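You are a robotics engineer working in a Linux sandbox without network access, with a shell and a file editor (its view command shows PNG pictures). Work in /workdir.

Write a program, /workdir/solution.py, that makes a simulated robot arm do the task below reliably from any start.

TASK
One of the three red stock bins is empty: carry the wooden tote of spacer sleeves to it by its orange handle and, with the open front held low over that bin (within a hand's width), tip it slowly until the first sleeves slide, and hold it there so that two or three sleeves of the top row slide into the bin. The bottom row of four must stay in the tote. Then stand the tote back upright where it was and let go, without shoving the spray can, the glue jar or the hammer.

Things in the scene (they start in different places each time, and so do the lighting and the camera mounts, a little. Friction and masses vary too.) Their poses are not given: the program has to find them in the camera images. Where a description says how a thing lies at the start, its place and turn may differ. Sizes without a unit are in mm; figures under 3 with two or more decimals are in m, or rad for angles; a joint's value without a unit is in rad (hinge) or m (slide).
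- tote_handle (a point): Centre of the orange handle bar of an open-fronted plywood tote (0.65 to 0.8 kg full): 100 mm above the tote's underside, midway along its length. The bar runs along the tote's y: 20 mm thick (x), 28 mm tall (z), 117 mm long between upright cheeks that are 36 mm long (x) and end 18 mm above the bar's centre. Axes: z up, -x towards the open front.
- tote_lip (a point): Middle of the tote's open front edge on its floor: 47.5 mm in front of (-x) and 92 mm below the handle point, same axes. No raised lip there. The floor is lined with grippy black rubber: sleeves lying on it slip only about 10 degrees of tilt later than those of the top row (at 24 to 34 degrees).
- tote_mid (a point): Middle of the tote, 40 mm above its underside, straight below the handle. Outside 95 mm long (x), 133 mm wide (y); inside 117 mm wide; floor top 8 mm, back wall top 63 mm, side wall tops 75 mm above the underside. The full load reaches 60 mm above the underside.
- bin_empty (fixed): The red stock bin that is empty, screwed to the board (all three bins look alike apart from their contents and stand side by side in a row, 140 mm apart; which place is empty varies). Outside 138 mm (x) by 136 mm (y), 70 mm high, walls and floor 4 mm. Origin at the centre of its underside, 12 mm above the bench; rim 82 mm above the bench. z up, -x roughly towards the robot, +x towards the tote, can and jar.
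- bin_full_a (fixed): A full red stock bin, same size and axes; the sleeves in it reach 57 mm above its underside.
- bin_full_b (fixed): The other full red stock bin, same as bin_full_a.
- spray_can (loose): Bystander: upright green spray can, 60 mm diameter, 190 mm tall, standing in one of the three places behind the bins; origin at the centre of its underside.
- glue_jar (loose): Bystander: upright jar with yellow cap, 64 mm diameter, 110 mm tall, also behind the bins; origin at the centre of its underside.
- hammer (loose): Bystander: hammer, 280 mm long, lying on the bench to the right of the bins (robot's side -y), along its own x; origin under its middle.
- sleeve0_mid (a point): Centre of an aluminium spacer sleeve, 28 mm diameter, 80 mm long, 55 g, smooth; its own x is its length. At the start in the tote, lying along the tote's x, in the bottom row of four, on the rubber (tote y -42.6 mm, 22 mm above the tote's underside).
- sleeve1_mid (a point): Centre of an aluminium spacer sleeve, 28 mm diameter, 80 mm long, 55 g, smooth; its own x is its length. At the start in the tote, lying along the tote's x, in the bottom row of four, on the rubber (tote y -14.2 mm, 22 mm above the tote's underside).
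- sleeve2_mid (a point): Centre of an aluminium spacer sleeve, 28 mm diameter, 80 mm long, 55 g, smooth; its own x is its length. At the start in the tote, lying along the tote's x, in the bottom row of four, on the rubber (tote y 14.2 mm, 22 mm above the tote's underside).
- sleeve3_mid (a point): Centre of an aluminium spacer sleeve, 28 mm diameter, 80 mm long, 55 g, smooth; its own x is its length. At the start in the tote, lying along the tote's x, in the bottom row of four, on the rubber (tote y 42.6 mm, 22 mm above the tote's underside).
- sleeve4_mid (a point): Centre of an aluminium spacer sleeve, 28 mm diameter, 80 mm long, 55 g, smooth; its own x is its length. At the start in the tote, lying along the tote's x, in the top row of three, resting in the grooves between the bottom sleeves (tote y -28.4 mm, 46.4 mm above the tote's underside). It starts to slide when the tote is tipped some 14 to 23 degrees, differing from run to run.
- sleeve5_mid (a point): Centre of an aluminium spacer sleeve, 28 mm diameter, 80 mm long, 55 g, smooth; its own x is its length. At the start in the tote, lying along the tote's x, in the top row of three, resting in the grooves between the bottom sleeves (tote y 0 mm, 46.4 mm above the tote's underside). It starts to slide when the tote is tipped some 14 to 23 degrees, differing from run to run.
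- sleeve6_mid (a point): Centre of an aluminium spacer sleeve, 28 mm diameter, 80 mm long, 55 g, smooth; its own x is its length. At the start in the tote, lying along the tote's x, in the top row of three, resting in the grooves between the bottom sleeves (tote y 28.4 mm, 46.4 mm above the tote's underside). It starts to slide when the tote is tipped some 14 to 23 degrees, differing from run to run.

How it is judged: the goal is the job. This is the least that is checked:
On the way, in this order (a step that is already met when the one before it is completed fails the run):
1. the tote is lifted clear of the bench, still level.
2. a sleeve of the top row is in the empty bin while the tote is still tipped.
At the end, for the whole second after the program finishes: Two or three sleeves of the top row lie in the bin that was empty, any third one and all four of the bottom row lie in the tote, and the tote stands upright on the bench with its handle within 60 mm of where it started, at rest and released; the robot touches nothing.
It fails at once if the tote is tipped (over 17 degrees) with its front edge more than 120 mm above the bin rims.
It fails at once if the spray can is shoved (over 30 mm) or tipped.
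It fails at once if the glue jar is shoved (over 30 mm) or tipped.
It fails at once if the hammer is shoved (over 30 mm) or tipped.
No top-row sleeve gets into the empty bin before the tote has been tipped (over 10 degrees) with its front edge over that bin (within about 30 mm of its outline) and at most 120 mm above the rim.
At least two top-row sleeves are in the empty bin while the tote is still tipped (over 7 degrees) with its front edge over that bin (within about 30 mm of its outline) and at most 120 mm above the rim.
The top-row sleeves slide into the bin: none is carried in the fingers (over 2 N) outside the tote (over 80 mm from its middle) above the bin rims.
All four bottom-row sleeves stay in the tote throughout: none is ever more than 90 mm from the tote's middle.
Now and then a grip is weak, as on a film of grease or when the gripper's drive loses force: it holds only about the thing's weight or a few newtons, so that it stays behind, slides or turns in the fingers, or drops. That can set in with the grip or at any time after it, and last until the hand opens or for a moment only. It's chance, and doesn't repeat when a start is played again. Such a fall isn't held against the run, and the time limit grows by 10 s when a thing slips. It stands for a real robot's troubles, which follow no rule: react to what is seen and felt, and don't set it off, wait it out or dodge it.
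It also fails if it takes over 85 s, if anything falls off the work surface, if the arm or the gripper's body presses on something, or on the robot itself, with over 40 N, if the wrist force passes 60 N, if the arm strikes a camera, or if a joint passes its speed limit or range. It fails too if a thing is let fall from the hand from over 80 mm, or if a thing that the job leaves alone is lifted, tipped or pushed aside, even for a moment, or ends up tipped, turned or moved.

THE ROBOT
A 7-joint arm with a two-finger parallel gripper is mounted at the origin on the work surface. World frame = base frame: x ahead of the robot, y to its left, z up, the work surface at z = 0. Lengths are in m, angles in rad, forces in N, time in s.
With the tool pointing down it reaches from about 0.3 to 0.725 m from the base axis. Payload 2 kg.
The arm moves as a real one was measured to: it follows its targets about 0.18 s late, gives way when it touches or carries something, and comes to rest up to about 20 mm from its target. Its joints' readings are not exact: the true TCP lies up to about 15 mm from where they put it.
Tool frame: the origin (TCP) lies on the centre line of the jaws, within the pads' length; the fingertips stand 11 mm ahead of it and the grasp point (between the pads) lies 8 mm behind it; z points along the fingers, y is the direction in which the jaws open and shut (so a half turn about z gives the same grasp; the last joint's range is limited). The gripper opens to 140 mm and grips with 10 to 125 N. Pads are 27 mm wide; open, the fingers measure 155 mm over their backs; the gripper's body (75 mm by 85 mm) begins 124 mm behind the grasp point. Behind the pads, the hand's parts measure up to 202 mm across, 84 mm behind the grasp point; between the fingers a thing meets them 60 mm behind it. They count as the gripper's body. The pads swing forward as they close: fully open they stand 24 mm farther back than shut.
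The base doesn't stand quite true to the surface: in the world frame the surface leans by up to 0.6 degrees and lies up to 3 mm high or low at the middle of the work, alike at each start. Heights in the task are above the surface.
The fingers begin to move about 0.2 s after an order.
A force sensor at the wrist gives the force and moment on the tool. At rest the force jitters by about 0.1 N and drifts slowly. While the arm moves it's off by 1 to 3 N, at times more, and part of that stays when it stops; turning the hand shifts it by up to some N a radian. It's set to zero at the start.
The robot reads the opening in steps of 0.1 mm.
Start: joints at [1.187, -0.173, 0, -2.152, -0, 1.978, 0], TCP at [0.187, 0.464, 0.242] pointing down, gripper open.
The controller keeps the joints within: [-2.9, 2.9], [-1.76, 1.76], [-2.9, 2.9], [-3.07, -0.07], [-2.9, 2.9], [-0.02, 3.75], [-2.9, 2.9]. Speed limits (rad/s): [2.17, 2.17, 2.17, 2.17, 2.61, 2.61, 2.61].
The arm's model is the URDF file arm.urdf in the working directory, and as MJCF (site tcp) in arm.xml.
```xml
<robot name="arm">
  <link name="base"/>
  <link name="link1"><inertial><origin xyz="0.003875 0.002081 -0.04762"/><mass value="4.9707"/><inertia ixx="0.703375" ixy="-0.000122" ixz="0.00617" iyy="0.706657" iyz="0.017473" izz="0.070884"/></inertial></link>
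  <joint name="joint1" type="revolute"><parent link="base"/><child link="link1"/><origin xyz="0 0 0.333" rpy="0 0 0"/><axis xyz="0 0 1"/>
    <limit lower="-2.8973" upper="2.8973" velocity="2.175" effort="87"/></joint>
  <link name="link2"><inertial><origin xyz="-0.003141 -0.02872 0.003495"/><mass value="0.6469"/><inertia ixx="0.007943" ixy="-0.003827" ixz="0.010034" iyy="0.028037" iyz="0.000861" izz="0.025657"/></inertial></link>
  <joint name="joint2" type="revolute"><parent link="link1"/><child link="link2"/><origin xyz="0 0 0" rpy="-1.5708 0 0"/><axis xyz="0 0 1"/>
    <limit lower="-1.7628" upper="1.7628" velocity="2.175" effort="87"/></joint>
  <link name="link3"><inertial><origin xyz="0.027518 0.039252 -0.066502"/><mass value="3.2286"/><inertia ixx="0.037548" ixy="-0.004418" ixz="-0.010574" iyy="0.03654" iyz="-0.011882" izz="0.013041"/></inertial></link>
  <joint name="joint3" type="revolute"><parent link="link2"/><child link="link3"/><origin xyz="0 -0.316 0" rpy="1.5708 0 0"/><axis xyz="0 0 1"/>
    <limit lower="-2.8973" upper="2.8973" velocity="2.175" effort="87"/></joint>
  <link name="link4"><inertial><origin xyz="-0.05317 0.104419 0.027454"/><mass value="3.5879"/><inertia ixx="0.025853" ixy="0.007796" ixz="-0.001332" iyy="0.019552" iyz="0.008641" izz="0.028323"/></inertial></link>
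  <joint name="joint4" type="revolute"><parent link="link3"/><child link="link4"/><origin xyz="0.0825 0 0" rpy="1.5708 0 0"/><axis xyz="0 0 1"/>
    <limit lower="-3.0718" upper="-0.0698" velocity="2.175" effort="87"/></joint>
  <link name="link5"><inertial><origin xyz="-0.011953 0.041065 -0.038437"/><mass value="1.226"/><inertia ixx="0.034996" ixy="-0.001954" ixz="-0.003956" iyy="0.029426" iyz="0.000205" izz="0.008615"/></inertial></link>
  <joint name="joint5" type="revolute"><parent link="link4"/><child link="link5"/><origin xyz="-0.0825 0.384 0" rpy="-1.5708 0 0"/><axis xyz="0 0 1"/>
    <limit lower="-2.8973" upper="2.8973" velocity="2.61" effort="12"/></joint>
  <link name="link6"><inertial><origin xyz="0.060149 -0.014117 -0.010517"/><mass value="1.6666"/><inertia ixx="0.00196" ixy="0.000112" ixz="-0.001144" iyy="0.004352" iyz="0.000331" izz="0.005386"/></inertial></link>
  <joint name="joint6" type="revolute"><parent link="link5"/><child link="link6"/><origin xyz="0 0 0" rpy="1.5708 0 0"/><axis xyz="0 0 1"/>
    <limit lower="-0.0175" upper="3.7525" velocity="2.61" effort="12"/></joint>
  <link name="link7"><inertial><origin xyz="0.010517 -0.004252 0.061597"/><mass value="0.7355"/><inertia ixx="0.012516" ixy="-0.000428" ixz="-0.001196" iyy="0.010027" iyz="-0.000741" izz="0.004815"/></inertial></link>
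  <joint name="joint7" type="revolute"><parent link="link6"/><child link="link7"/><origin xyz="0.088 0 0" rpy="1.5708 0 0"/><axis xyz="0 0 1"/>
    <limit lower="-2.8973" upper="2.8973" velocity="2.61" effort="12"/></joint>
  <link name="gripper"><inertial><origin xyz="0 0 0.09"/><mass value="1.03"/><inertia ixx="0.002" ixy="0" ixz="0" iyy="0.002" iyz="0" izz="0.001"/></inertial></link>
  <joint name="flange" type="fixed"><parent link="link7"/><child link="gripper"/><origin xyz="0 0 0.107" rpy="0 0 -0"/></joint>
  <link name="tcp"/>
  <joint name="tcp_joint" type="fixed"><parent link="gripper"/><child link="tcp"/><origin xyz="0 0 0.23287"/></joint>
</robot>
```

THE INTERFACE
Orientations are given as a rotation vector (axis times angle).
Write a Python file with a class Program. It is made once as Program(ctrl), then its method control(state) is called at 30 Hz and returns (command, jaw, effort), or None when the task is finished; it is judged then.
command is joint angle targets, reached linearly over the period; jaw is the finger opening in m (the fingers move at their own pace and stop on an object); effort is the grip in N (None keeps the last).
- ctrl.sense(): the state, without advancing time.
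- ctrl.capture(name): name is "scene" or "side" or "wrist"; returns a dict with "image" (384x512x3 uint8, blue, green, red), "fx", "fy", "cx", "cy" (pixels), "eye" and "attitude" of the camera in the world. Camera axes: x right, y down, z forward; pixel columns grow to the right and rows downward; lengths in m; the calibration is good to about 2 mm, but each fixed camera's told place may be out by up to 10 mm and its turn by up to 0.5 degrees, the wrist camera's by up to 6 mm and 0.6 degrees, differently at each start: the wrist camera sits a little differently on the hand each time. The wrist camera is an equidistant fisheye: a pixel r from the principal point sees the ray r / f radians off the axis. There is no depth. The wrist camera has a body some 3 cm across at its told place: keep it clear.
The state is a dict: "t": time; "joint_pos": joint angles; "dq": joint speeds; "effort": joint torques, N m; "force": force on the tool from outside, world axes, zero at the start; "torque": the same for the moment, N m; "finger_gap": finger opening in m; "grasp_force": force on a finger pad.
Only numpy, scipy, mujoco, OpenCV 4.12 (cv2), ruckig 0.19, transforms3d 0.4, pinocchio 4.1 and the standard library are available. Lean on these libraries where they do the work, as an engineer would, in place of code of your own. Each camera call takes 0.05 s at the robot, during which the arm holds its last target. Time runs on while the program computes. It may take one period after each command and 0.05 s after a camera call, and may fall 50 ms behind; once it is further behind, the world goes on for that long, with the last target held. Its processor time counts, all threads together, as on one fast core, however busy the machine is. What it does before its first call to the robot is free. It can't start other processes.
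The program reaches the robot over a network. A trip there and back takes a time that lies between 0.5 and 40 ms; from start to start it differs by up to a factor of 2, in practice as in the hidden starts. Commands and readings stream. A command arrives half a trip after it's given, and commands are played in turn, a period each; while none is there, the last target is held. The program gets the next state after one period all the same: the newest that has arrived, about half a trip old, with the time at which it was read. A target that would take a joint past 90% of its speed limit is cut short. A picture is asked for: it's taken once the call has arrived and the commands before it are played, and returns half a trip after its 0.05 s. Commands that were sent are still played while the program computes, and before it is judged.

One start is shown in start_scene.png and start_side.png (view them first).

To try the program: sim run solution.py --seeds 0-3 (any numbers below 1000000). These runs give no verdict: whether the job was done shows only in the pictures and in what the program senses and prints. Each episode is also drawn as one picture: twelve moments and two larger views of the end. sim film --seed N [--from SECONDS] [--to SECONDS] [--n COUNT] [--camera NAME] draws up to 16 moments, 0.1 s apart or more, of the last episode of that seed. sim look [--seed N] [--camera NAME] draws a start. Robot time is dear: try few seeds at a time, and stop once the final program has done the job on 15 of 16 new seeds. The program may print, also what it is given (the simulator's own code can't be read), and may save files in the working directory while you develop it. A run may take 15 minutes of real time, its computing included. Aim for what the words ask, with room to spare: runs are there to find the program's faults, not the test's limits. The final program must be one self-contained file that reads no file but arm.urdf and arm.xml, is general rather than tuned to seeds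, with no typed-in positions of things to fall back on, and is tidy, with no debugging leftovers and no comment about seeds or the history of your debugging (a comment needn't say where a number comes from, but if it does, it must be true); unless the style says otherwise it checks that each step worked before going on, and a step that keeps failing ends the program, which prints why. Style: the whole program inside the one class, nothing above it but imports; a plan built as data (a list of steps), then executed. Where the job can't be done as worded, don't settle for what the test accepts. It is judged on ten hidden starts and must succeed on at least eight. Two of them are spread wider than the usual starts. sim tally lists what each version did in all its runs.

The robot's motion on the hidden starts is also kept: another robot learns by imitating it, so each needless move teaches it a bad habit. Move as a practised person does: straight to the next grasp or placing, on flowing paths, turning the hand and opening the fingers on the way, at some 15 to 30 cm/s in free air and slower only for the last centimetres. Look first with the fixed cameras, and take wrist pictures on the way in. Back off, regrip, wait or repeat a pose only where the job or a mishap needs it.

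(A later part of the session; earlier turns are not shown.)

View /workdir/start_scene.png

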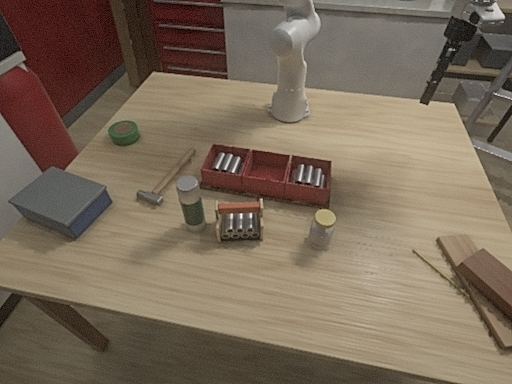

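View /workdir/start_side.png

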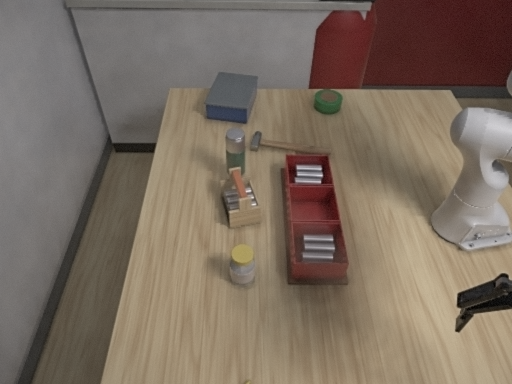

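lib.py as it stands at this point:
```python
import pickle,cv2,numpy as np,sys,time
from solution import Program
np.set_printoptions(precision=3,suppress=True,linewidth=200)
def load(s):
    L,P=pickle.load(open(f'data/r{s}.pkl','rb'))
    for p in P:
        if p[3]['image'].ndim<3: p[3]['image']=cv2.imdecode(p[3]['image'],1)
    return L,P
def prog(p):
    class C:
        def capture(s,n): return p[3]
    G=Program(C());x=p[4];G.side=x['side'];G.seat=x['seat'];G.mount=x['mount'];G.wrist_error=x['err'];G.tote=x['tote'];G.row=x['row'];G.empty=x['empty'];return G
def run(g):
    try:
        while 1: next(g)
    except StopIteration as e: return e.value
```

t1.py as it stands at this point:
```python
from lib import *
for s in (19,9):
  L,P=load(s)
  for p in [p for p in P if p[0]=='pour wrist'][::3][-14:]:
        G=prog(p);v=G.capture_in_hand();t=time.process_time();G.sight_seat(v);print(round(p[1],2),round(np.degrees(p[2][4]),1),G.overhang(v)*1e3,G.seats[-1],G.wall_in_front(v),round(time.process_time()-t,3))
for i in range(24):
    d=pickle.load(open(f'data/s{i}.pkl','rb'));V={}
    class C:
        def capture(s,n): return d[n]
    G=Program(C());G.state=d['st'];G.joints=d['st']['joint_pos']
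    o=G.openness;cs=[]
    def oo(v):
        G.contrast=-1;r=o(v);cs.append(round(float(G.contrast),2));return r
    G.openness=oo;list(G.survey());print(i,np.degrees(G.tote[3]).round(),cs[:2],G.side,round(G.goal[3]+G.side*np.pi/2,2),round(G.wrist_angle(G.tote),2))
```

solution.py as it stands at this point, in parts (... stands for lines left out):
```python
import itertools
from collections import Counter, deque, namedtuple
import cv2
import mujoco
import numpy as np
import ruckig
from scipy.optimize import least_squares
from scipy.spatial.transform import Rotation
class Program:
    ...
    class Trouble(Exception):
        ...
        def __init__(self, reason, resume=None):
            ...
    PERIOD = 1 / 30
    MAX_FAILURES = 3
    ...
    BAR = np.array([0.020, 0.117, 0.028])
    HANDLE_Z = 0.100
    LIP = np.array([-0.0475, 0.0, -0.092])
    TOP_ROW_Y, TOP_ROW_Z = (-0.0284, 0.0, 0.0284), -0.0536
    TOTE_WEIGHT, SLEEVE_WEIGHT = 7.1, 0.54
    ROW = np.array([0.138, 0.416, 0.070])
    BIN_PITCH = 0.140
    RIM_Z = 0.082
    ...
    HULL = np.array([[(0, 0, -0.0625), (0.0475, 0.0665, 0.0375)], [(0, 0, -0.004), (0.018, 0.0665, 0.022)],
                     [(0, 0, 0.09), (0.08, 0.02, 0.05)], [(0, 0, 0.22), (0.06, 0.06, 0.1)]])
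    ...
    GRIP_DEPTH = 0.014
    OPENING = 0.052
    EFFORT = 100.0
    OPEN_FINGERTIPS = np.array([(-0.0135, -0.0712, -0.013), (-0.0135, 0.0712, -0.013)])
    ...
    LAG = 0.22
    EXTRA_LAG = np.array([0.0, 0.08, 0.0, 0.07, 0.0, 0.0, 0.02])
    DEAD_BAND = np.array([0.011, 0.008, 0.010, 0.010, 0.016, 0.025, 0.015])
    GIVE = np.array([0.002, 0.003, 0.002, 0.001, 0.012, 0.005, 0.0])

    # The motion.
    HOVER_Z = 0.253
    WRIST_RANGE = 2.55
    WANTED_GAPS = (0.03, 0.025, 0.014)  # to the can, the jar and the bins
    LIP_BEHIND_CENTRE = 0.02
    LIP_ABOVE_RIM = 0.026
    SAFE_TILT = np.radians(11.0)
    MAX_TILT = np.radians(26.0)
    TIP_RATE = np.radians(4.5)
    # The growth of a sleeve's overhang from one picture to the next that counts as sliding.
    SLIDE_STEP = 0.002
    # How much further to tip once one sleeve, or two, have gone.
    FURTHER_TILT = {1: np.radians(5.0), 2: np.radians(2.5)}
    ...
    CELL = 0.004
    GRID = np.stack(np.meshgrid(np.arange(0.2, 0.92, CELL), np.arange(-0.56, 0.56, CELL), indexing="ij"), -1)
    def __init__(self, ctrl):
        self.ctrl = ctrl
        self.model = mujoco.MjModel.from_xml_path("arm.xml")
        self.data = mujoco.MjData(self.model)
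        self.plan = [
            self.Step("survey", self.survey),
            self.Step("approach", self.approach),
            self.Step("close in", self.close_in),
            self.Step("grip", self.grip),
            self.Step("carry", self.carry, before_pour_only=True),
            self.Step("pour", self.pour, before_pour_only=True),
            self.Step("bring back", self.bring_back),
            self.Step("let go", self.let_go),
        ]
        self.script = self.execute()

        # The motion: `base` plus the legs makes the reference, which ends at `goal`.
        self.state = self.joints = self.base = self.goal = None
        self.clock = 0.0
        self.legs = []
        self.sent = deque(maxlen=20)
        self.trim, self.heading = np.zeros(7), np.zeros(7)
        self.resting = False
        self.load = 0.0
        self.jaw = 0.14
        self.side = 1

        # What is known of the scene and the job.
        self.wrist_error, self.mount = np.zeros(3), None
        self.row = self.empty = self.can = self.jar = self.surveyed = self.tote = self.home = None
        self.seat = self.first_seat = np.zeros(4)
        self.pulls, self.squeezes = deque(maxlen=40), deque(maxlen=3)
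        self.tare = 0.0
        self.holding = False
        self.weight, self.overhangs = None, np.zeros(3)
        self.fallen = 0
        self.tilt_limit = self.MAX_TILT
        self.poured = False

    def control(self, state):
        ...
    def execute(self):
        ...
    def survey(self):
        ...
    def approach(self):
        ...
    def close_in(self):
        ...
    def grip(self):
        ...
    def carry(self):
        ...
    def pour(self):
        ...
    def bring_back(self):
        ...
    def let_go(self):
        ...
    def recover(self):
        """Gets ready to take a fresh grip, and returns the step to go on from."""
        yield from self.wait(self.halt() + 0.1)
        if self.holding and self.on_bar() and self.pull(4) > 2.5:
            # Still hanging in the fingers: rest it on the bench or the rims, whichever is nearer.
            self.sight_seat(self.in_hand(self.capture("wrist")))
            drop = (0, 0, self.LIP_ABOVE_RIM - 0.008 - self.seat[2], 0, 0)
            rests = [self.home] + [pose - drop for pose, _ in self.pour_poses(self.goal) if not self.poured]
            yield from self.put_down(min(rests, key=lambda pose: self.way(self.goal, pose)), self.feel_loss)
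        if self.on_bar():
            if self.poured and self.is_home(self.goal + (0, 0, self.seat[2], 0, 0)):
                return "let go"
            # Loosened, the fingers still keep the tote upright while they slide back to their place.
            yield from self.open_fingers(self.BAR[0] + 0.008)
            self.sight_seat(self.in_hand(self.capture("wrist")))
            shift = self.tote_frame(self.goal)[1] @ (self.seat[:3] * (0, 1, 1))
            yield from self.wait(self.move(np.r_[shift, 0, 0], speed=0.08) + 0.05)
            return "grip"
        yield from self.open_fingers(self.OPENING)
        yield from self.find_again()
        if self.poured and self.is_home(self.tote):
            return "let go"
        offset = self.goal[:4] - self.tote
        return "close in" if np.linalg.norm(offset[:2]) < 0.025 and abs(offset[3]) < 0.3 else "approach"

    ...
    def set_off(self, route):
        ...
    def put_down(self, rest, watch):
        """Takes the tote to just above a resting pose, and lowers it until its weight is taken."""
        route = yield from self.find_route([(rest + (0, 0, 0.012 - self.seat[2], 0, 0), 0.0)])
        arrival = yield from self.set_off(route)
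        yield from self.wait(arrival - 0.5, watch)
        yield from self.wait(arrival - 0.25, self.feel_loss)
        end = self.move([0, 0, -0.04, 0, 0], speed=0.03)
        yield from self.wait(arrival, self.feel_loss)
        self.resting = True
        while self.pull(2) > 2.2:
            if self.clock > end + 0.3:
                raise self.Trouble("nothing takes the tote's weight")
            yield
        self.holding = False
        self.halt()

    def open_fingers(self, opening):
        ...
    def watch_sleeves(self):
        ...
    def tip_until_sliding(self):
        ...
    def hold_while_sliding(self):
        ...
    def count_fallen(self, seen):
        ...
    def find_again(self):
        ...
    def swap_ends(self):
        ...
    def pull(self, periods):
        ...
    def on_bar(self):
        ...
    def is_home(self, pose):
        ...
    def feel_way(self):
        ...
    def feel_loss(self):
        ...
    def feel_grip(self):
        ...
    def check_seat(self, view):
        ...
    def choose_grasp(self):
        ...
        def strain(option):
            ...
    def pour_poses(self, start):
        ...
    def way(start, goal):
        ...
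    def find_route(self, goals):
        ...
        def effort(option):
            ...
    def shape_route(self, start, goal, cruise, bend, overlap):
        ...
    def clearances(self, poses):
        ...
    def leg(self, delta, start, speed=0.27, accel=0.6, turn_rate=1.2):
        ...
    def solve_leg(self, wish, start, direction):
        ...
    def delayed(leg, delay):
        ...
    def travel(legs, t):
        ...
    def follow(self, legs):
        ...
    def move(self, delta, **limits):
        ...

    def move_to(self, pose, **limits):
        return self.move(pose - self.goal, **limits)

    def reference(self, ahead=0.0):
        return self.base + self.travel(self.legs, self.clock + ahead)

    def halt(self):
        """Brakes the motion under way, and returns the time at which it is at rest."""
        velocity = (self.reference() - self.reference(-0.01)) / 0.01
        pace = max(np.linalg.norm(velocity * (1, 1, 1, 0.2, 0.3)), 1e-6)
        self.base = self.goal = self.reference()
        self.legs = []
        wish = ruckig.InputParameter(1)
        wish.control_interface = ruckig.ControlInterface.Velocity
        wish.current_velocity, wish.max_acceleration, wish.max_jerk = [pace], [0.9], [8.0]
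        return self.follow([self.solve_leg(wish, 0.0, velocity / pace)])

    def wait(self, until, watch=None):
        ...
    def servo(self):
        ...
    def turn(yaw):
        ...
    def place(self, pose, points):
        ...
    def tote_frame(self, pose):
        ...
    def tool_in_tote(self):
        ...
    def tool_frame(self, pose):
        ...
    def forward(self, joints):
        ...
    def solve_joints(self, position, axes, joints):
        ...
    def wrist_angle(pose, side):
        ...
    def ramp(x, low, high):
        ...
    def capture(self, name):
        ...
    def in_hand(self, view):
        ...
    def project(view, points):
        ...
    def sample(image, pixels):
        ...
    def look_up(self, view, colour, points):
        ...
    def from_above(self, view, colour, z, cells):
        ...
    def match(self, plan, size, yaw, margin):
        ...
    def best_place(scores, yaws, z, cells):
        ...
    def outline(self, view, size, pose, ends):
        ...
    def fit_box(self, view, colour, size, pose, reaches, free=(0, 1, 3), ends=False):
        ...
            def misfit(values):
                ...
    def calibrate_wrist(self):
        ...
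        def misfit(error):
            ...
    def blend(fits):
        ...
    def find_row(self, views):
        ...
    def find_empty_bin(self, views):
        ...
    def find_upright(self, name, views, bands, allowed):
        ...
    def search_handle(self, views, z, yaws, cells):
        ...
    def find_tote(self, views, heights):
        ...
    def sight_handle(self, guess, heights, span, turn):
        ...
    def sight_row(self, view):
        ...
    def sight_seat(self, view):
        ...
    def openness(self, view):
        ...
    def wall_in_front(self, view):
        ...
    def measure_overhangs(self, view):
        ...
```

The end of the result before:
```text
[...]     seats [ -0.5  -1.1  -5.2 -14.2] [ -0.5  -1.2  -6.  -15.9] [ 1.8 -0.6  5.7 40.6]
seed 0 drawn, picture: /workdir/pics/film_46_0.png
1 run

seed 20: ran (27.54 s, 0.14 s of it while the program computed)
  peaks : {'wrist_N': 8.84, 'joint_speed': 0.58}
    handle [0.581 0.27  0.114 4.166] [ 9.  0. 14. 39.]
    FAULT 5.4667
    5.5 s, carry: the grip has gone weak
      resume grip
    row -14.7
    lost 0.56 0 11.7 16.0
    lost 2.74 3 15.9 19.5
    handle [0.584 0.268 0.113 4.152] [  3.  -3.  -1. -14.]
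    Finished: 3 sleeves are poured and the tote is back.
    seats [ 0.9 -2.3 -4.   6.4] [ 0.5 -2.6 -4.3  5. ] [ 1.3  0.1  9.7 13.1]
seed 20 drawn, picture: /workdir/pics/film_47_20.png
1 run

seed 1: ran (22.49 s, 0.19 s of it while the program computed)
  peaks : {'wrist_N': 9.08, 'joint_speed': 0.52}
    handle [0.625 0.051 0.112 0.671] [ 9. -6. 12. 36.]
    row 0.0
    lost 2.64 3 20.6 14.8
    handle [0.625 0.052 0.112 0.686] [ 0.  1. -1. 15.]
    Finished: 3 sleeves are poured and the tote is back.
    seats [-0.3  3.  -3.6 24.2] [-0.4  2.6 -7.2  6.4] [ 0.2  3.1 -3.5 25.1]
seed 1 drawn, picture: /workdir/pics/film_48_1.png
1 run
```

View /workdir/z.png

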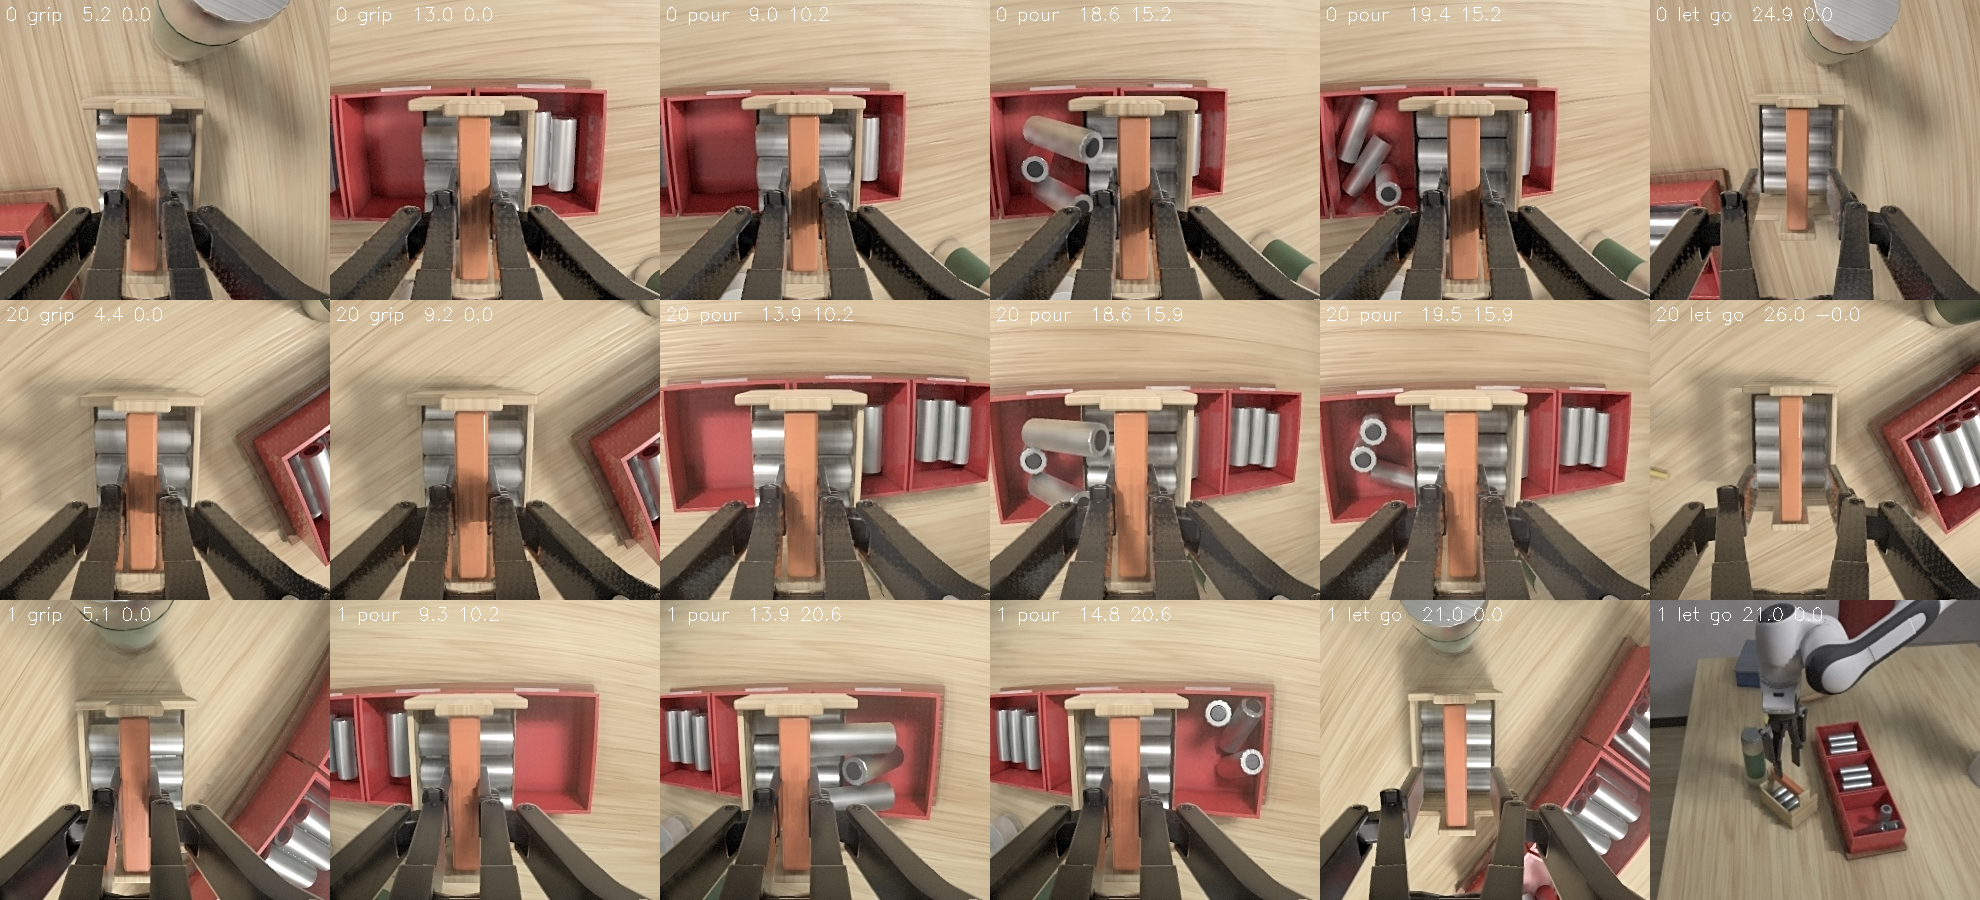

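```bash
cd /workdir; python - <<'E'
s=open('solution.py').read()
def rep(a,b):
    global s
    assert s.count(a)==1,a;s=s.replace(a,b)
rep('LIP_BEHIND_CENTRE = 0.02\n','LIP_BEHIND_CENTRE = 0.028\n')
rep('''        self.holding = False
        self.halt()
''','''        self.holding = False
        self.halt()
        self.move([0, 0, self.off_goal()[2] - 0.002, 0, 0], speed=0.05)
''')
rep('shift = self.tote_frame(self.goal)[1] @ (self.seat[:3] * (0, 1, 1))','shift = self.off_goal() + self.tote_frame(self.goal)[1] @ self.seat[:3]')
rep('''    def halt(self):''','''    def off_goal(self):
        """Where the hand is, measured from where its motion is to end."""
        return self.forward(self.state["joint_pos"])[0] - self.tool_frame(self.goal)[0]

    def halt(self):''')
open('solution.py','w').write(s)
E
cat > t5.py <<'E'
from lib import *
for i in range(24):
    d=pickle.load(open(f'data/s{i}.pkl','rb'));out=[]
    def go(d):
        class C:
            def capture(s,n): return d[n]
        G=Program(C());G.state=d['st'];G.joints=d['st']['joint_pos'];f=G.search_handle
        def sh(*a): r=f(*a);G.sc=r[1];return r
        G.search_handle=sh
        try: list(G.survey())
        except G.Trouble as e: print(e);G.tote=np.zeros(4)
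        return G
    G=go(d)
    for n in('scene','side'):
        v=G.capture(n);x,y=G.project(v,G.tote[:3]-(0,0,.03)).astype(int);im=d[n]['image'].copy();cv2.circle(im,(x,y),32,np.median(im[150:300,100:400].reshape(-1,3),0).tolist(),-1)
        H=go(dict(d,**{n:dict(d[n],image=im)}));out+=[((H.tote-G.tote)[:2]*1e3).round(),round(np.degrees(H.tote[3]-G.tote[3]+np.pi/2)%180-90),round(float(H.sc),2)]
    print(i,round(float(G.sc),2),*out)
E
python t5.py; cat solution.py
```

```text
0 1.19 [-1. -3.] 2 0.65 [-231. -414.] -87 0.63
1 1.13 [ 2. -2.] 2 0.64 [-159. -236.] 55 0.61
2 1.1 [-178.  150.] 41 0.64 [-179.  150.] 41 0.64
3 1.09 [-246.  -75.] 84 0.57 [-5.  1.] -1 0.58
4 1.02 [-0. -2.] 2 0.63 [-249. -298.] -34 0.63
5 1.15 [-232.  129.] -71 0.59 [-233.  129.] -69 0.59
6 1.23 [ 1. -1.] 1 0.62 [-2.  2.] 0 0.63
7 1.13 [2. 1.] 3 0.61 [-191. -116.] -73 0.61
8 1.08 [-220. -172.] 31 0.62 [-267. -113.] -83 0.63
9 1.02 [-158.  257.] 73 0.59 [-163.  277.] -82 0.59
10 1.13 [-252. -278.] -10 0.67 [-214. -354.] -68 0.66
11 1.26 [ 1. -0.] 3 0.66 [-239. -424.] 87 0.63
12 1.0 [-210.  -92.] -38 0.65 [-193.  -90.] -56 0.65
13 1.12 [-109. -529.] -62 0.66 [-108. -529.] -62 0.66
14 1.18 [ 2. -0.] -2 0.62 [-250. -151.] 78 0.6
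15 1.15 [-231. -109.] 7 0.62 [-219. -110.] -17 0.62
16 0.94 [-202. -169.] 85 0.57 [-201. -166.] 85 0.57
17 1.17 [-228. -402.] 7 0.71 [-225. -402.] 13 0.71
18 1.23 [-221.   29.] 52 0.69 [-220.   30.] 54 0.7
19 0.83 [-138. -500.] -79 0.59 [-3838. -3402.] -79 0.59
20 1.27 [ 1. -3.] 2 0.65 [-2.  4.] -1 0.63
21 1.14 [-0.  2.] -2 0.63 [-200. -162.] 3 0.57
22 1.24 [-294. -268.] 4 0.69 [-294. -267.] 4 0.69
23 1.18 [-265. -390.] -74 0.7 [-266. -390.] -74 0.7
import itertools
from collections import Counter, deque, namedtuple

import cv2
import mujoco
import numpy as np
import ruckig
from scipy.optimize import least_squares
from scipy.spatial.transform import Rotation


class Program:
    """Pours the top row of sleeves from the tote into the empty bin and puts the tote back.

    A pose is (x, y, z, yaw, tilt): the place and heading of the level tote's handle, and how
    far the tote is then tipped about its lip. The hand's reference is such a pose, moved by
    overlapping jerk-limited legs. Steps are generators that yield once per control period.
    """

    class Trouble(Exception):
        """A step did not work. The plan goes on from `resume`, or else from where recovery leads."""

        def __init__(self, reason, resume=None):
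            super().__init__(reason)
            self.resume = resume

    Step = namedtuple("Step", "name action before_pour_only", defaults=[False])
    Leg = namedtuple("Leg", "start end profile direction")

    PERIOD = 1 / 30
    MAX_FAILURES = 3

    # The things, in m and N; the tote's parts are measured from its handle.
    BAR = np.array([0.020, 0.117, 0.028])
    HANDLE_Z = 0.100
    LIP = np.array([-0.0475, 0.0, -0.092])
    TOP_ROW_Y, TOP_ROW_Z = (-0.0284, 0.0, 0.0284), -0.0536
    TOTE_WEIGHT, SLEEVE_WEIGHT = 7.1, 0.54
    ROW = np.array([0.138, 0.416, 0.070])
    BIN_PITCH = 0.140
    RIM_Z = 0.082
    # Boxes (centre, half size) round the tote, its handle, the fingers and the hand.
    HULL = np.array([[(0, 0, -0.0625), (0.0475, 0.0665, 0.0375)], [(0, 0, -0.004), (0.018, 0.0665, 0.022)],
                     [(0, 0, 0.09), (0.08, 0.02, 0.05)], [(0, 0, 0.22), (0.06, 0.06, 0.1)]])

    # The hand.
    GRIP_DEPTH = 0.014
    OPENING = 0.052
    EFFORT = 100.0
    OPEN_FINGERTIPS = np.array([(-0.0135, -0.0712, -0.013), (-0.0135, 0.0712, -0.013)])

    # The arm: its lag and each joint's extra lag in s, their dead band in rad, their give in rad per N m.
    LAG = 0.22
    EXTRA_LAG = np.array([0.0, 0.08, 0.0, 0.07, 0.0, 0.0, 0.02])
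    DEAD_BAND = np.array([0.011, 0.008, 0.010, 0.010, 0.016, 0.025, 0.015])
    GIVE = np.array([0.002, 0.003, 0.002, 0.001, 0.012, 0.005, 0.0])

    # The motion.
    HOVER_Z = 0.253
    WRIST_RANGE = 2.55
    WANTED_GAPS = (0.03, 0.025, 0.014)  # to the can, the jar and the bins
    LIP_BEHIND_CENTRE = 0.028
    LIP_ABOVE_RIM = 0.026
    SAFE_TILT = np.radians(11.0)
    MAX_TILT = np.radians(26.0)
    TIP_RATE = np.radians(4.5)
    # The growth of a sleeve's overhang from one picture to the next that counts as sliding.
    SLIDE_STEP = 0.002
    # How much further to tip once one sleeve, or two, have gone.
    FURTHER_TILT = {1: np.radians(5.0), 2: np.radians(2.5)}

    # The plan view of the bench in which things are searched for.
    CELL = 0.004
    GRID = np.stack(np.meshgrid(np.arange(0.2, 0.92, CELL), np.arange(-0.56, 0.56, CELL), indexing="ij"), -1)

    def __init__(self, ctrl):
        self.ctrl = ctrl
        self.model = mujoco.MjModel.from_xml_path("arm.xml")
        self.data = mujoco.MjData(self.model)
        self.plan = [
            self.Step("survey", self.survey),
            self.Step("approach", self.approach),
            self.Step("close in", self.close_in),
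            self.Step("grip", self.grip),
            self.Step("carry", self.carry, before_pour_only=True),
            self.Step("pour", self.pour, before_pour_only=True),
            self.Step("bring back", self.bring_back),
            self.Step("let go", self.let_go),
        ]
        self.script = self.execute()

        # The motion: `base` plus the legs makes the reference, which ends at `goal`.
        self.state = self.joints = self.base = self.goal = None
        self.clock = 0.0
        self.legs = []
        self.sent = deque(maxlen=20)
        self.trim, self.heading = np.zeros(7), np.zeros(7)
        self.resting = False
        self.load = 0.0
        self.jaw = 0.14
        self.side = 1

        # What is known of the scene and the job.
        self.wrist_error, self.mount = np.zeros(3), None
        self.row = self.empty = self.can = self.jar = self.surveyed = self.tote = self.home = None
        self.seat = self.first_seat = np.zeros(4)
        self.pulls, self.squeezes = deque(maxlen=40), deque(maxlen=3)
        self.tare = 0.0
        self.holding = False
        self.weight, self.overhangs = None, np.zeros(3)
        self.fallen = 0
        self.tilt_limit = self.MAX_TILT
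        self.poured = False

    def control(self, state):
        self.state = state
        self.pulls.append(-state["force"][2])
        self.squeezes.append(state["grasp_force"])
        if self.joints is None:
            self.joints = np.array(state["joint_pos"])
        try:
            next(self.script)
        except StopIteration:
            return None
        return self.servo(), self.jaw, self.EFFORT

    def execute(self):
        """Runs the plan; after a failed step, recovers and takes the plan up again where that fits."""
        names = [step.name for step in self.plan]
        failures, index, upset = Counter(), 0, False
        while index < len(self.plan):
            step = self.Step("recover", self.recover) if upset else self.plan[index]
            try:
                resume = None if step.before_pour_only and self.poured else (yield from step.action())
                upset = False
            except self.Trouble as trouble:
                failures[step.name] += 1
                print(f"{self.state['t']:.1f} s, {step.name}: {trouble}")
                if failures[step.name] >= self.MAX_FAILURES:
                    print(f"Giving up: '{step.name}' keeps failing.")
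                    if self.base is not None:
                        yield from self.wait(self.halt())
                    return
                resume = "survey" if self.base is None else trouble.resume
                upset = resume is None
            if not upset:
                index = names.index(resume) if resume else index + 1
        print(f"Finished: {self.fallen} sleeves are poured and the tote is back.")

    # ------------------------------------------------------------------ steps

    def survey(self):
        """Finds the bins, the tote and the bystanders with the fixed cameras."""
        self.calibrate_wrist()
        views = [self.capture(name) for name in ("scene", "side")]
        self.row = self.find_row(views)
        self.empty = self.find_empty_bin(views)
        behind = (self.GRID - self.row[:2]) @ self.turn(self.row[3])[:2, 0] > 0.05
        self.can = self.find_upright("spray can", views, [("green", 0.08), ("grey", 0.18)], behind)
        apart = np.linalg.norm(self.GRID - self.can[:2], axis=-1) > 0.06
        self.jar = self.find_upright("glue jar", views, [("yellow", 0.105), ("grey", 0.05)], behind & apart)
        self.tote = self.find_tote(views, [self.HANDLE_Z])
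        self.surveyed = self.tote[:3].copy()
        if sum(self.openness(view) for view in views) < 0:
            self.tote[3] += np.pi
        self.choose_grasp()
        yield

    def approach(self):
        """Swings over to the tote and starts down, taking a wrist picture of the handle on the way."""
        self.jaw = self.OPENING
        rise = max(self.HOVER_Z, self.tote[2] + 0.07) - self.goal[2]
        if rise > 0.01:
            yield from self.wait(self.move([0, 0, rise, 0, 0], speed=0.2) - 0.25)
        arrival = self.move_to(np.r_[self.tote[:2], self.goal[2], self.tote[3], 0], speed=0.29, turn_rate=1.4)
        yield from self.wait(arrival - 0.35)
        self.move_to(np.r_[self.tote, 0] + (0, 0, 0.065, 0, 0), speed=0.15, accel=0.35)
        yield from self.wait(arrival + 0.05)
        self.tote = yield from self.sight_handle(self.tote, [self.tote[2] + 0.01], span=0.05, turn=15)

    def close_in(self):
        """Centres the open fingers over the handle and lowers them round it."""
        centred = self.move_to(np.r_[self.tote[:2], self.goal[2], self.tote[3], 0], speed=0.15)
        yield from self.wait(centred - 0.3)
        yield from self.wait(self.move_to(np.r_[self.tote, 0], speed=0.15, accel=0.35) + 0.05, self.feel_way)

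    def grip(self):
        """Closes on the handle and notes how it sits in the fingers."""
        if self.home is None:
            # The scene moves with the tote from where the fixed cameras put it to where the arm finds it.
            self.home = np.r_[self.tote, 0]
            shift = self.tote[:3] - self.surveyed
            self.row, self.can, self.jar = self.row + np.r_[shift, 0], self.can + shift, self.jar + shift
        self.jaw = 0.0
        yield from self.wait(self.clock + 0.2)
        self.tare = np.median(list(self.pulls)[-6:])
        self.resting = True
        deadline = self.clock + 0.8
        while min(self.squeezes) < 0.5 * self.EFFORT and self.clock < deadline:
            yield
        if not self.on_bar():
            raise self.Trouble(f"the fingers closed to {self.state['finger_gap'] * 1e3:.0f} mm, not on the bar")
        if min(self.squeezes) < 0.3 * self.EFFORT:
            raise self.Trouble("the grip is weak")
        self.seat = np.zeros(4)
        self.sight_seat(self.in_hand(self.capture("wrist")))
        self.first_seat = self.seat
        self.holding = True
        yield

    def carry(self):
        """Carries the level tote to the empty bin."""
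        route = yield from self.find_route(self.pour_poses(self.goal))
        arrival = yield from self.set_off(route)
        yield from self.wait(arrival - 0.3, self.feel_grip)

    def pour(self):
        """Tips slowly while nothing slides, holds still while something does, and counts by weight what has gone."""
        tipped = self.move([0, 0, 0, 0, self.SAFE_TILT], turn_rate=0.2)
        yield from self.wait(tipped - 0.35, self.feel_grip)
        view = self.capture("wrist")
        if self.wall_in_front(self.in_hand(view)):
            yield from self.wait(self.move([0, 0, 0, 0, -self.goal[4]], turn_rate=0.4), self.feel_grip)
            self.swap_ends()
            raise self.Trouble("the tote's back faces the bin", resume="carry")
        yield
        self.move(np.r_[self.sight_row(view), 0], speed=0.05)
        if self.weight is not None:
            # An earlier pour was cut short, and may have lost sleeves unseen.
            yield from self.wait(tipped + 0.6, self.feel_grip)
            self.count_fallen(seen=0)
        while self.fallen < 3 and self.goal[4] < self.tilt_limit - 1e-3:
            if (yield from self.tip_until_sliding()):
                yield from self.hold_while_sliding()
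        if self.fallen < 2:
            print(f"Only {self.fallen} sleeves slid by {np.degrees(self.goal[4]):.0f} degrees; putting the tote back.")
        self.poured = True

    def bring_back(self):
        """Levels the tote, carries it home and stands it on the bench."""
        yield from self.put_down(self.home, self.feel_grip)

    def let_go(self):
        """Opens, rises clear of the handle and checks that the tote stands where it did."""
        yield from self.open_fingers(self.OPENING)
        rise = max(self.home[2] + 0.07 - self.goal[2], 0.0)
        yield from self.wait(self.move([0, 0, rise, 0, 0], speed=0.2) + 0.1)
        self.tote = yield from self.sight_handle(self.home[:4], [self.home[2]], span=0.04, turn=15)
        if not self.is_home(self.tote):
            raise self.Trouble("the tote does not stand where it did")

    def recover(self):
        """Gets ready to take a fresh grip, and returns the step to go on from."""
        yield from self.wait(self.halt() + 0.1)
        if self.holding and self.on_bar() and self.pull(4) > 2.5:
            # Still hanging in the fingers: rest it on the bench or the rims, whichever is nearer.
            self.sight_seat(self.in_hand(self.capture("wrist")))
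            drop = (0, 0, self.LIP_ABOVE_RIM - 0.008 - self.seat[2], 0, 0)
            rests = [self.home] + [pose - drop for pose, _ in self.pour_poses(self.goal) if not self.poured]
            yield from self.put_down(min(rests, key=lambda pose: self.way(self.goal, pose)), self.feel_loss)
        if self.on_bar():
            if self.poured and self.is_home(self.goal + (0, 0, self.seat[2], 0, 0)):
                return "let go"
            # Loosened, the fingers still keep the tote upright while they slide back to their place.
            yield from self.open_fingers(self.BAR[0] + 0.008)
            self.sight_seat(self.in_hand(self.capture("wrist")))
            shift = self.off_goal() + self.tote_frame(self.goal)[1] @ self.seat[:3]
            yield from self.wait(self.move(np.r_[shift, 0, 0], speed=0.08) + 0.05)
            return "grip"
        yield from self.open_fingers(self.OPENING)
        yield from self.find_again()
        if self.poured and self.is_home(self.tote):
            return "let go"
        offset = self.goal[:4] - self.tote
        return "close in" if np.linalg.norm(offset[:2]) < 0.025 and abs(offset[3]) < 0.3 else "approach"

    # ------------------------------------------------------------------ parts of steps

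    def set_off(self, route):
        """Starts along a route, checks that the tote comes along, and returns the time of arrival."""
        start, arrival = self.clock, self.follow(route)
        if not self.resting:
            return arrival
        height = self.forward(self.state["joint_pos"])[0][2]
        while self.forward(self.state["joint_pos"])[0][2] < height + 0.012 and self.clock < start + 0.9:
            self.feel_loss()
            yield
        self.resting = False
        yield from self.wait(start + route[0].end - 0.4, self.feel_grip)
        self.check_seat(self.in_hand(self.capture("wrist")))
        return arrival
< truncated lines 316-669 >
...t where the last joint stands at a pose, with the wrist camera on one side of the tote or the other."""
        return np.arctan2(pose[1], pose[0]) - pose[3] - side * np.pi / 2

    # ------------------------------------------------------------------ pictures

    @staticmethod
    def ramp(x, low, high):
        return np.clip((x - low) / (high - low), 0.0, 1.0)

    def capture(self, name):
        """A picture with its camera's geometry and, per colour, how well each pixel fits it."""
        view = dict(self.ctrl.capture(name))
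        view["axes"] = Rotation.from_rotvec(view["attitude"]).as_matrix()
        view["fisheye"] = name == "wrist"
        if view["fisheye"]:
            view["eye"] = view["eye"] + view["axes"] @ self.wrist_error
        b, g, r = cv2.split(cv2.GaussianBlur(view["image"].astype(np.float32), (0, 0), 0.8) + 4.0)
        u, v = cv2.log(r / g), cv2.log(g / b)
        # The bench's colour sets the white balance and the brightness.
        us, vs, gs = u[::6, ::6], v[::6, ::6], g[::6, ::6]
        bench = (us > 0.02) & (us < 0.3) & (vs > 0.12) & (vs < 0.4)
        u, v = u - np.median(us[bench]) + 0.14, v - np.median(vs[bench]) + 0.23
        view["light"] = g / np.median(gs[bench])
        view["warm"] = self.ramp(u, 0.1, 0.7)
        view["red"] = self.ramp(u - v, 0.05, 0.25) * self.ramp(v - 0.35 * u, 0.10, 0.02)
        view["orange"] = self.ramp(u - 0.4 * v, 0.10, 0.24) * self.ramp(v - 0.35 * u, 0.03, 0.10)
        view["grey"] = self.ramp(cv2.magnitude(u, v), 0.22, 0.12)
        if not view["fisheye"]:
            view["yellow"] = self.ramp(v - u, 0.15, 0.27) * self.ramp(u, 0.03, 0.08)
            view["green"] = self.ramp(u, 0.11, 0.04) * self.ramp(v - u, 0.05, 0.14) * self.ramp(v, 0.0, 0.08)
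        return view

    def in_hand(self, view):
        """A wrist view with its camera placed in the frame of a tote that is held as planned."""
        offset, hold = self.tool_in_tote()
        return dict(view, eye=offset + hold @ self.mount[0], axes=hold @ self.mount[1])

    @staticmethod
    def project(view, points):
        local = (points - view["eye"]) @ view["axes"]
        if view["fisheye"]:
            off_axis = np.hypot(local[..., 0], local[..., 1]) + 1e-9
            scale = np.arctan2(off_axis, local[..., 2]) / off_axis
        else:
            scale = 1.0 / local[..., 2]
        return local[..., :2] * scale[..., None] * (view["fx"], view["fy"]) + (view["cx"], view["cy"])

    @staticmethod
    def sample(image, pixels):
        grid = pixels.astype(np.float32).reshape(-1, pixels.shape[-2], 2)
        return cv2.remap(image, grid, None, cv2.INTER_LINEAR).reshape(pixels.shape[:-1])

    def look_up(self, view, colour, points):
        return self.sample(view[colour], self.project(view, points))

    def from_above(self, view, colour, z, cells):
        return self.look_up(view, colour, np.dstack([cells, np.full(cells.shape[:2], z)]))

    def match(self, plan, size, yaw, margin):
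        """A plan view's mean inside a rectangle less its mean in a band round it, at every place."""
        n = int((np.hypot(*size) / 2 + 1.5 * margin) / self.CELL) + 1
        cells = np.stack(np.mgrid[-n:n + 1, -n:n + 1], -1) * self.CELL
        beyond = (np.abs(cells @ self.turn(yaw)[:2, :2]) - np.divide(size, 2)).max(-1)
        inside = self.ramp(beyond, self.CELL / 2, -self.CELL / 2)
        band = self.ramp(beyond - margin, self.CELL / 2, -self.CELL / 2) - inside
        kernel = inside / inside.sum() - band / band.sum()
        return cv2.filter2D(plan, -1, kernel.astype(np.float32), borderType=cv2.BORDER_CONSTANT)

    @staticmethod
    def best_place(scores, yaws, z, cells):
        k, i, j = np.unravel_index(np.argmax(scores), np.shape(scores))
        return np.array([*cells[i, j], z, yaws[k]]), scores[k][i, j]

    def outline(self, view, size, pose, ends):
        """Points on an upright box's outline as a camera sees it, each with directions along and into the box."""
        eye = (view["eye"] - pose[:3]) @ self.turn(pose[3])
        faces = [(2, 1), (0, 1), (0, -1)] + ([(1, 1), (1, -1)] if ends else [])
        seen = [(axis, sign) for axis, sign in faces if sign * eye[axis] > size[axis] / 2]
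        unit, found = np.eye(3), []
        for (a, s), b, t in itertools.product(seen, range(3), (-1, 1)):
            if b != a and (b, t) not in seen and (ends or a == 2 or b == 2):
                c = 3 - a - b
                for f in np.linspace(-0.35, 0.35, 6 + int(size[c] / 0.02)):
                    found.append(((s * unit[a] / 2 + t * unit[b] / 2 + f * unit[c]) * size, unit[c], -t * unit[b]))
        return np.swapaxes(found, 0, 1)

    def fit_box(self, view, colour, size, pose, reaches, free=(0, 1, 3), ends=False):
        """Fits an upright box's outline to a colour's edge, sought within each of the reaches (pixels) in turn.

        Returns the box's (x, y, z, yaw) and the share of its outline that agrees with the picture.
        """
        pose, free = np.array(pose, float), list(free)
        for reach in reaches:
            points, along, inward = self.outline(view, size, pose, ends)
            pixels, ahead, within = (self.project(view, self.place(pose, points + 1e-3 * d)) for d in (0, along, inward))
            normal = (ahead - pixels)[:, ::-1] * (1, -1) / np.linalg.norm(ahead - pixels, axis=1, keepdims=True)
            normal *= -np.sign(((within - pixels) * normal).sum(1, keepdims=True))
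            steps = np.arange(-reach - 2, reach + 2.1, 0.5)
            profile = self.sample(view[colour], pixels[:, None] + steps[:, None] * normal[:, None])
            drop = cv2.filter2D(profile, -1, -np.sign(np.arange(-4, 5, dtype=np.float32))[None] / 4)[:, 4:-4]
            edge = pixels + steps[4:-4][drop.argmax(1), None] * normal
            good = (drop.max(1) > 0.08) & np.all((edge > 5) & (edge < np.array(view["light"].shape[::-1]) - 6), 1)
            if good.sum() < 10:
                return pose, 0.0

            def misfit(values):
                pose[free] = values
                return ((self.project(view, self.place(pose, points)) - edge) * normal).sum(1)[good]

            fit = least_squares(misfit, pose[free], loss="soft_l1" if reach > 4 else "cauchy", f_scale=0.8,
                                x_scale="jac", max_nfev=10)
            pose[free] = fit.x
        return pose, np.sum(np.abs(fit.fun) < 1.5) / len(points)

    # ------------------------------------------------------------------ finding things

    def calibrate_wrist(self):
        """Corrects the wrist camera's place on the hand from where it sees the open fingertips."""
        self.wrist_error = np.zeros(3)
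        view = self.capture("wrist")
        position, axes = self.forward(self.state["joint_pos"])
        tips = position + self.OPEN_FINGERTIPS @ axes.T
        window = np.stack(np.meshgrid(*[np.arange(-20, 20, 0.25)] * 2), -1)
        seen = []
        for expected in self.project(view, tips):
            light = self.sample(view["light"], expected + window)
            dark = window[light < (np.percentile(light, 75) + np.percentile(light, 8)) / 2]
            corner = dark @ (0.6 * np.sign(view["cx"] - expected[0]), -1)
            seen.append(expected + dark[corner.argmax()])

        def misfit(error):
            return (self.project(dict(view, eye=view["eye"] + view["axes"] @ error), tips) - seen).ravel()

        error = least_squares(misfit, np.zeros(3)).x
        if np.linalg.norm(error) < 0.012:
            self.wrist_error = error
        self.mount = axes.T @ (view["eye"] + view["axes"] @ self.wrist_error - position), axes.T @ view["axes"]

    @staticmethod
    def blend(fits):
        return np.average([pose for pose, _ in fits], axis=0, weights=[share ** 2 + 1e-6 for _, share in fits])

    def find_row(self, views):
        """Finds the row of bins, and shifts the views so that they agree on it."""
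        plan = np.mean([self.from_above(view, "red", 0.055, self.GRID) for view in views], axis=0)
        yaws = np.radians(np.arange(-48, 49, 6))
        scores = [self.match(plan, self.ROW[:2] + 0.03, yaw, 0.04) for yaw in yaws]
        guess, _ = self.best_place(scores, yaws, self.RIM_Z - self.ROW[2] / 2, self.GRID)
        fits = [self.fit_box(view, "red", self.ROW, guess, (12, 7, 3), ends=True) for view in views]
        if max(share for _, share in fits) < 0.4:
            raise self.Trouble("the row of bins is not to be seen")
        row = self.blend(fits)
        for view, (pose, share) in zip(views, fits):
            if share > 0.3:
                view["eye"] = view["eye"] + (row - pose)[:3]
        return row

    def find_empty_bin(self, views):
        """The place in the row (-1, 0 or 1) whose inside is all red."""
        patch = np.array([(x, y, 0.02) for x in np.linspace(-0.035, 0.035, 9) for y in np.linspace(-0.035, 0.035, 9)])
        red = [np.mean([self.look_up(view, "red", self.place(self.row, patch + (0, k * self.BIN_PITCH, 0)))
                        for view in views]) for k in (-1, 0, 1)]
        if np.diff(sorted(red))[-1] < 0.15:
            raise self.Trouble("no bin is clearly the empty one")
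        return int(np.argmax(red)) - 1

    def find_upright(self, name, views, bands, allowed):
        """The foot of an upright round thing that has the given colours at the given heights."""
        score = allowed.astype(float)
        for colour, z in bands:
            plan = np.mean([self.from_above(view, colour, z, self.GRID) for view in views], axis=0)
            score *= cv2.GaussianBlur(plan, (0, 0), 0.016 / self.CELL)
        pose, best = self.best_place([score], [0.0], 0.0, self.GRID)
        if best < 0.04:
            raise self.Trouble(f"the {name} is not to be seen")
        return pose[:3]

    def search_handle(self, views, z, yaws, cells):
        """The best place at one height for an orange bar above grey sleeves, and its score."""
        scores = 0.0
        for view in views:
            orange = self.from_above(view, "orange", z + 0.008, cells)
            bars = np.array([self.match(orange, (0.026, self.BAR[1]), yaw, 0.016) for yaw in yaws])
            nearby = np.array([cv2.dilate(bar, np.ones((5, 5))) for bar in bars])
            sleeves = cv2.blur(self.from_above(view, "grey", z - 0.045, cells), (21, 21))
            scores = scores + 0.3 * bars + 0.7 * nearby + 0.5 * self.ramp(sleeves, 0.0, 0.3)
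        return self.best_place(scores / len(views), yaws, z, cells)

    def find_tote(self, views, heights):
        """The handle's (x, y, z, yaw) from the fixed cameras, up to a half turn."""
        yaws = np.radians(np.arange(0, 180, 10))
        guess, score = max((self.search_handle(views, z, yaws, self.GRID) for z in heights), key=lambda hit: hit[1])
        if score < 0.5:
            raise self.Trouble("the tote is not to be seen")
        fits = [self.fit_box(view, "orange", self.BAR, guess, (7, 4, 2)) for view in views]
        return self.blend(fits + [(guess, 0.2)])

    def sight_handle(self, guess, heights, span, turn):
        """The handle's (x, y, z, yaw) from a wrist picture, sought within a span (m) and a turn (degrees) of a guess."""
        view = self.capture("wrist")
        steps = np.arange(-span - 0.07, span + 0.07, self.CELL)
        cells = np.stack(np.meshgrid(steps, steps, indexing="ij"), -1) + guess[:2]
        yaws = guess[3] + np.radians(np.arange(-turn, turn + 1, 7.5))
        fits = []
        for z in heights:
            yield
            pose, _ = self.search_handle([view], z, yaws, cells)
            pose, _ = self.fit_box(view, "warm", self.BAR, pose, (12,), free=range(4))
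            yield
            pose, share = self.fit_box(view, "warm", self.BAR, pose, (8, 3), free=range(4))
            fits.append((pose, share * (abs(pose[2] - z) < 0.035)))
        pose, share = max(fits, key=lambda fit: fit[1])
        if share < 0.6:
            raise self.Trouble("the wrist camera does not make out the handle")
        return pose

    def sight_row(self, view):
        """Corrects the row's place from its long edges in a wrist picture, and returns the correction."""
        row, share = self.fit_box(view, "red", self.ROW, self.row, (16, 6, 3), free=[0], ends=True)
        shift = row - self.row
        if share < 0.15 or not 0.003 < abs(shift[0]) < 0.025:
            return np.zeros(4)
        self.row = row
        return shift

    def sight_seat(self, view):
        """Notes how the handle sits in the fingers: its (x, y, z, yaw) from where it is meant to."""
        seat, share = self.fit_box(view, "warm", self.BAR, self.seat, (16, 4), free=range(4))
        if share > 0.5:
            self.seat = seat

    def openness(self, view):
        """A fixed view's vote on whether the tote's open front is at its -x (positive) or its +x (negative).

        The back wall is plain from top to bottom; the open end is light and dark by turns.
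        """
        eye = (view["eye"] - self.tote[:3]) @ self.turn(self.tote[3])
        end = np.sign(eye[0])
        face = np.array([[(end * -self.LIP[0], y, z - self.HANDLE_Z) for z in np.linspace(0.01, 0.046, 10)]
                         for y in np.linspace(-0.045, 0.045, 19)])
        points = self.place(self.tote, face)
        rays = (view["eye"] - points) / np.linalg.norm(view["eye"] - points, axis=-1, keepdims=True)
        hidden = self.look_up(view, "red", points) > 0.3
        for foot, height in ((self.can, 0.19), (self.jar, 0.11)):
            for z in np.linspace(0.02, height - 0.01, 8):
                to_axis = foot + (0, 0, z) - points
                hidden |= (np.linalg.norm(np.cross(to_axis, rays), axis=-1) < 0.04) & ((to_axis * rays).sum(-1) > 0)
        columns = self.look_up(view, "light", points)[~hidden.any(1)]
        if len(columns) < 3:
            return 0.0
        contrast = np.percentile(np.log(columns.max(1) / columns.min(1)), 40)
        facing = max(abs(eye[0]) + self.LIP[0], 0) / np.linalg.norm(eye)
        return -end * facing ** 2 * len(columns) / len(face) * np.clip((contrast - 0.35) / 0.15, -1, 1)

    def wall_in_front(self, view):
        """Whether wood shows, not the red of the bin, where a wall's top would be at the tote's front."""
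        top = self.place(self.seat, np.array([(-0.044, y, -0.037) for y in np.linspace(-0.025, 0.025, 11)]))
        return np.mean(self.look_up(view, "red", top) + self.look_up(view, "grey", top)) < 0.25

    def measure_overhangs(self, view):
        """For each lane of the top row, the length beyond the lip that hides the red of the bin."""
        step = 0.001
        lanes = np.array([[[(-x, y + dy, self.TOP_ROW_Z) for x in np.arange(0.043, 0.09, step)]
                           for dy in (-0.005, 0.0, 0.005)] for y in self.TOP_ROW_Y])
        hidden = 1 - self.look_up(view, "red", self.place(self.first_seat, lanes)).mean(1)
        return np.minimum.accumulate(hidden, axis=1).sum(1) * step
/workdir/solution.py:895: RuntimeWarning: invalid value encountered in divide
  contrast = np.percentile(np.log(columns.max(1) / columns.min(1)), 40)
```

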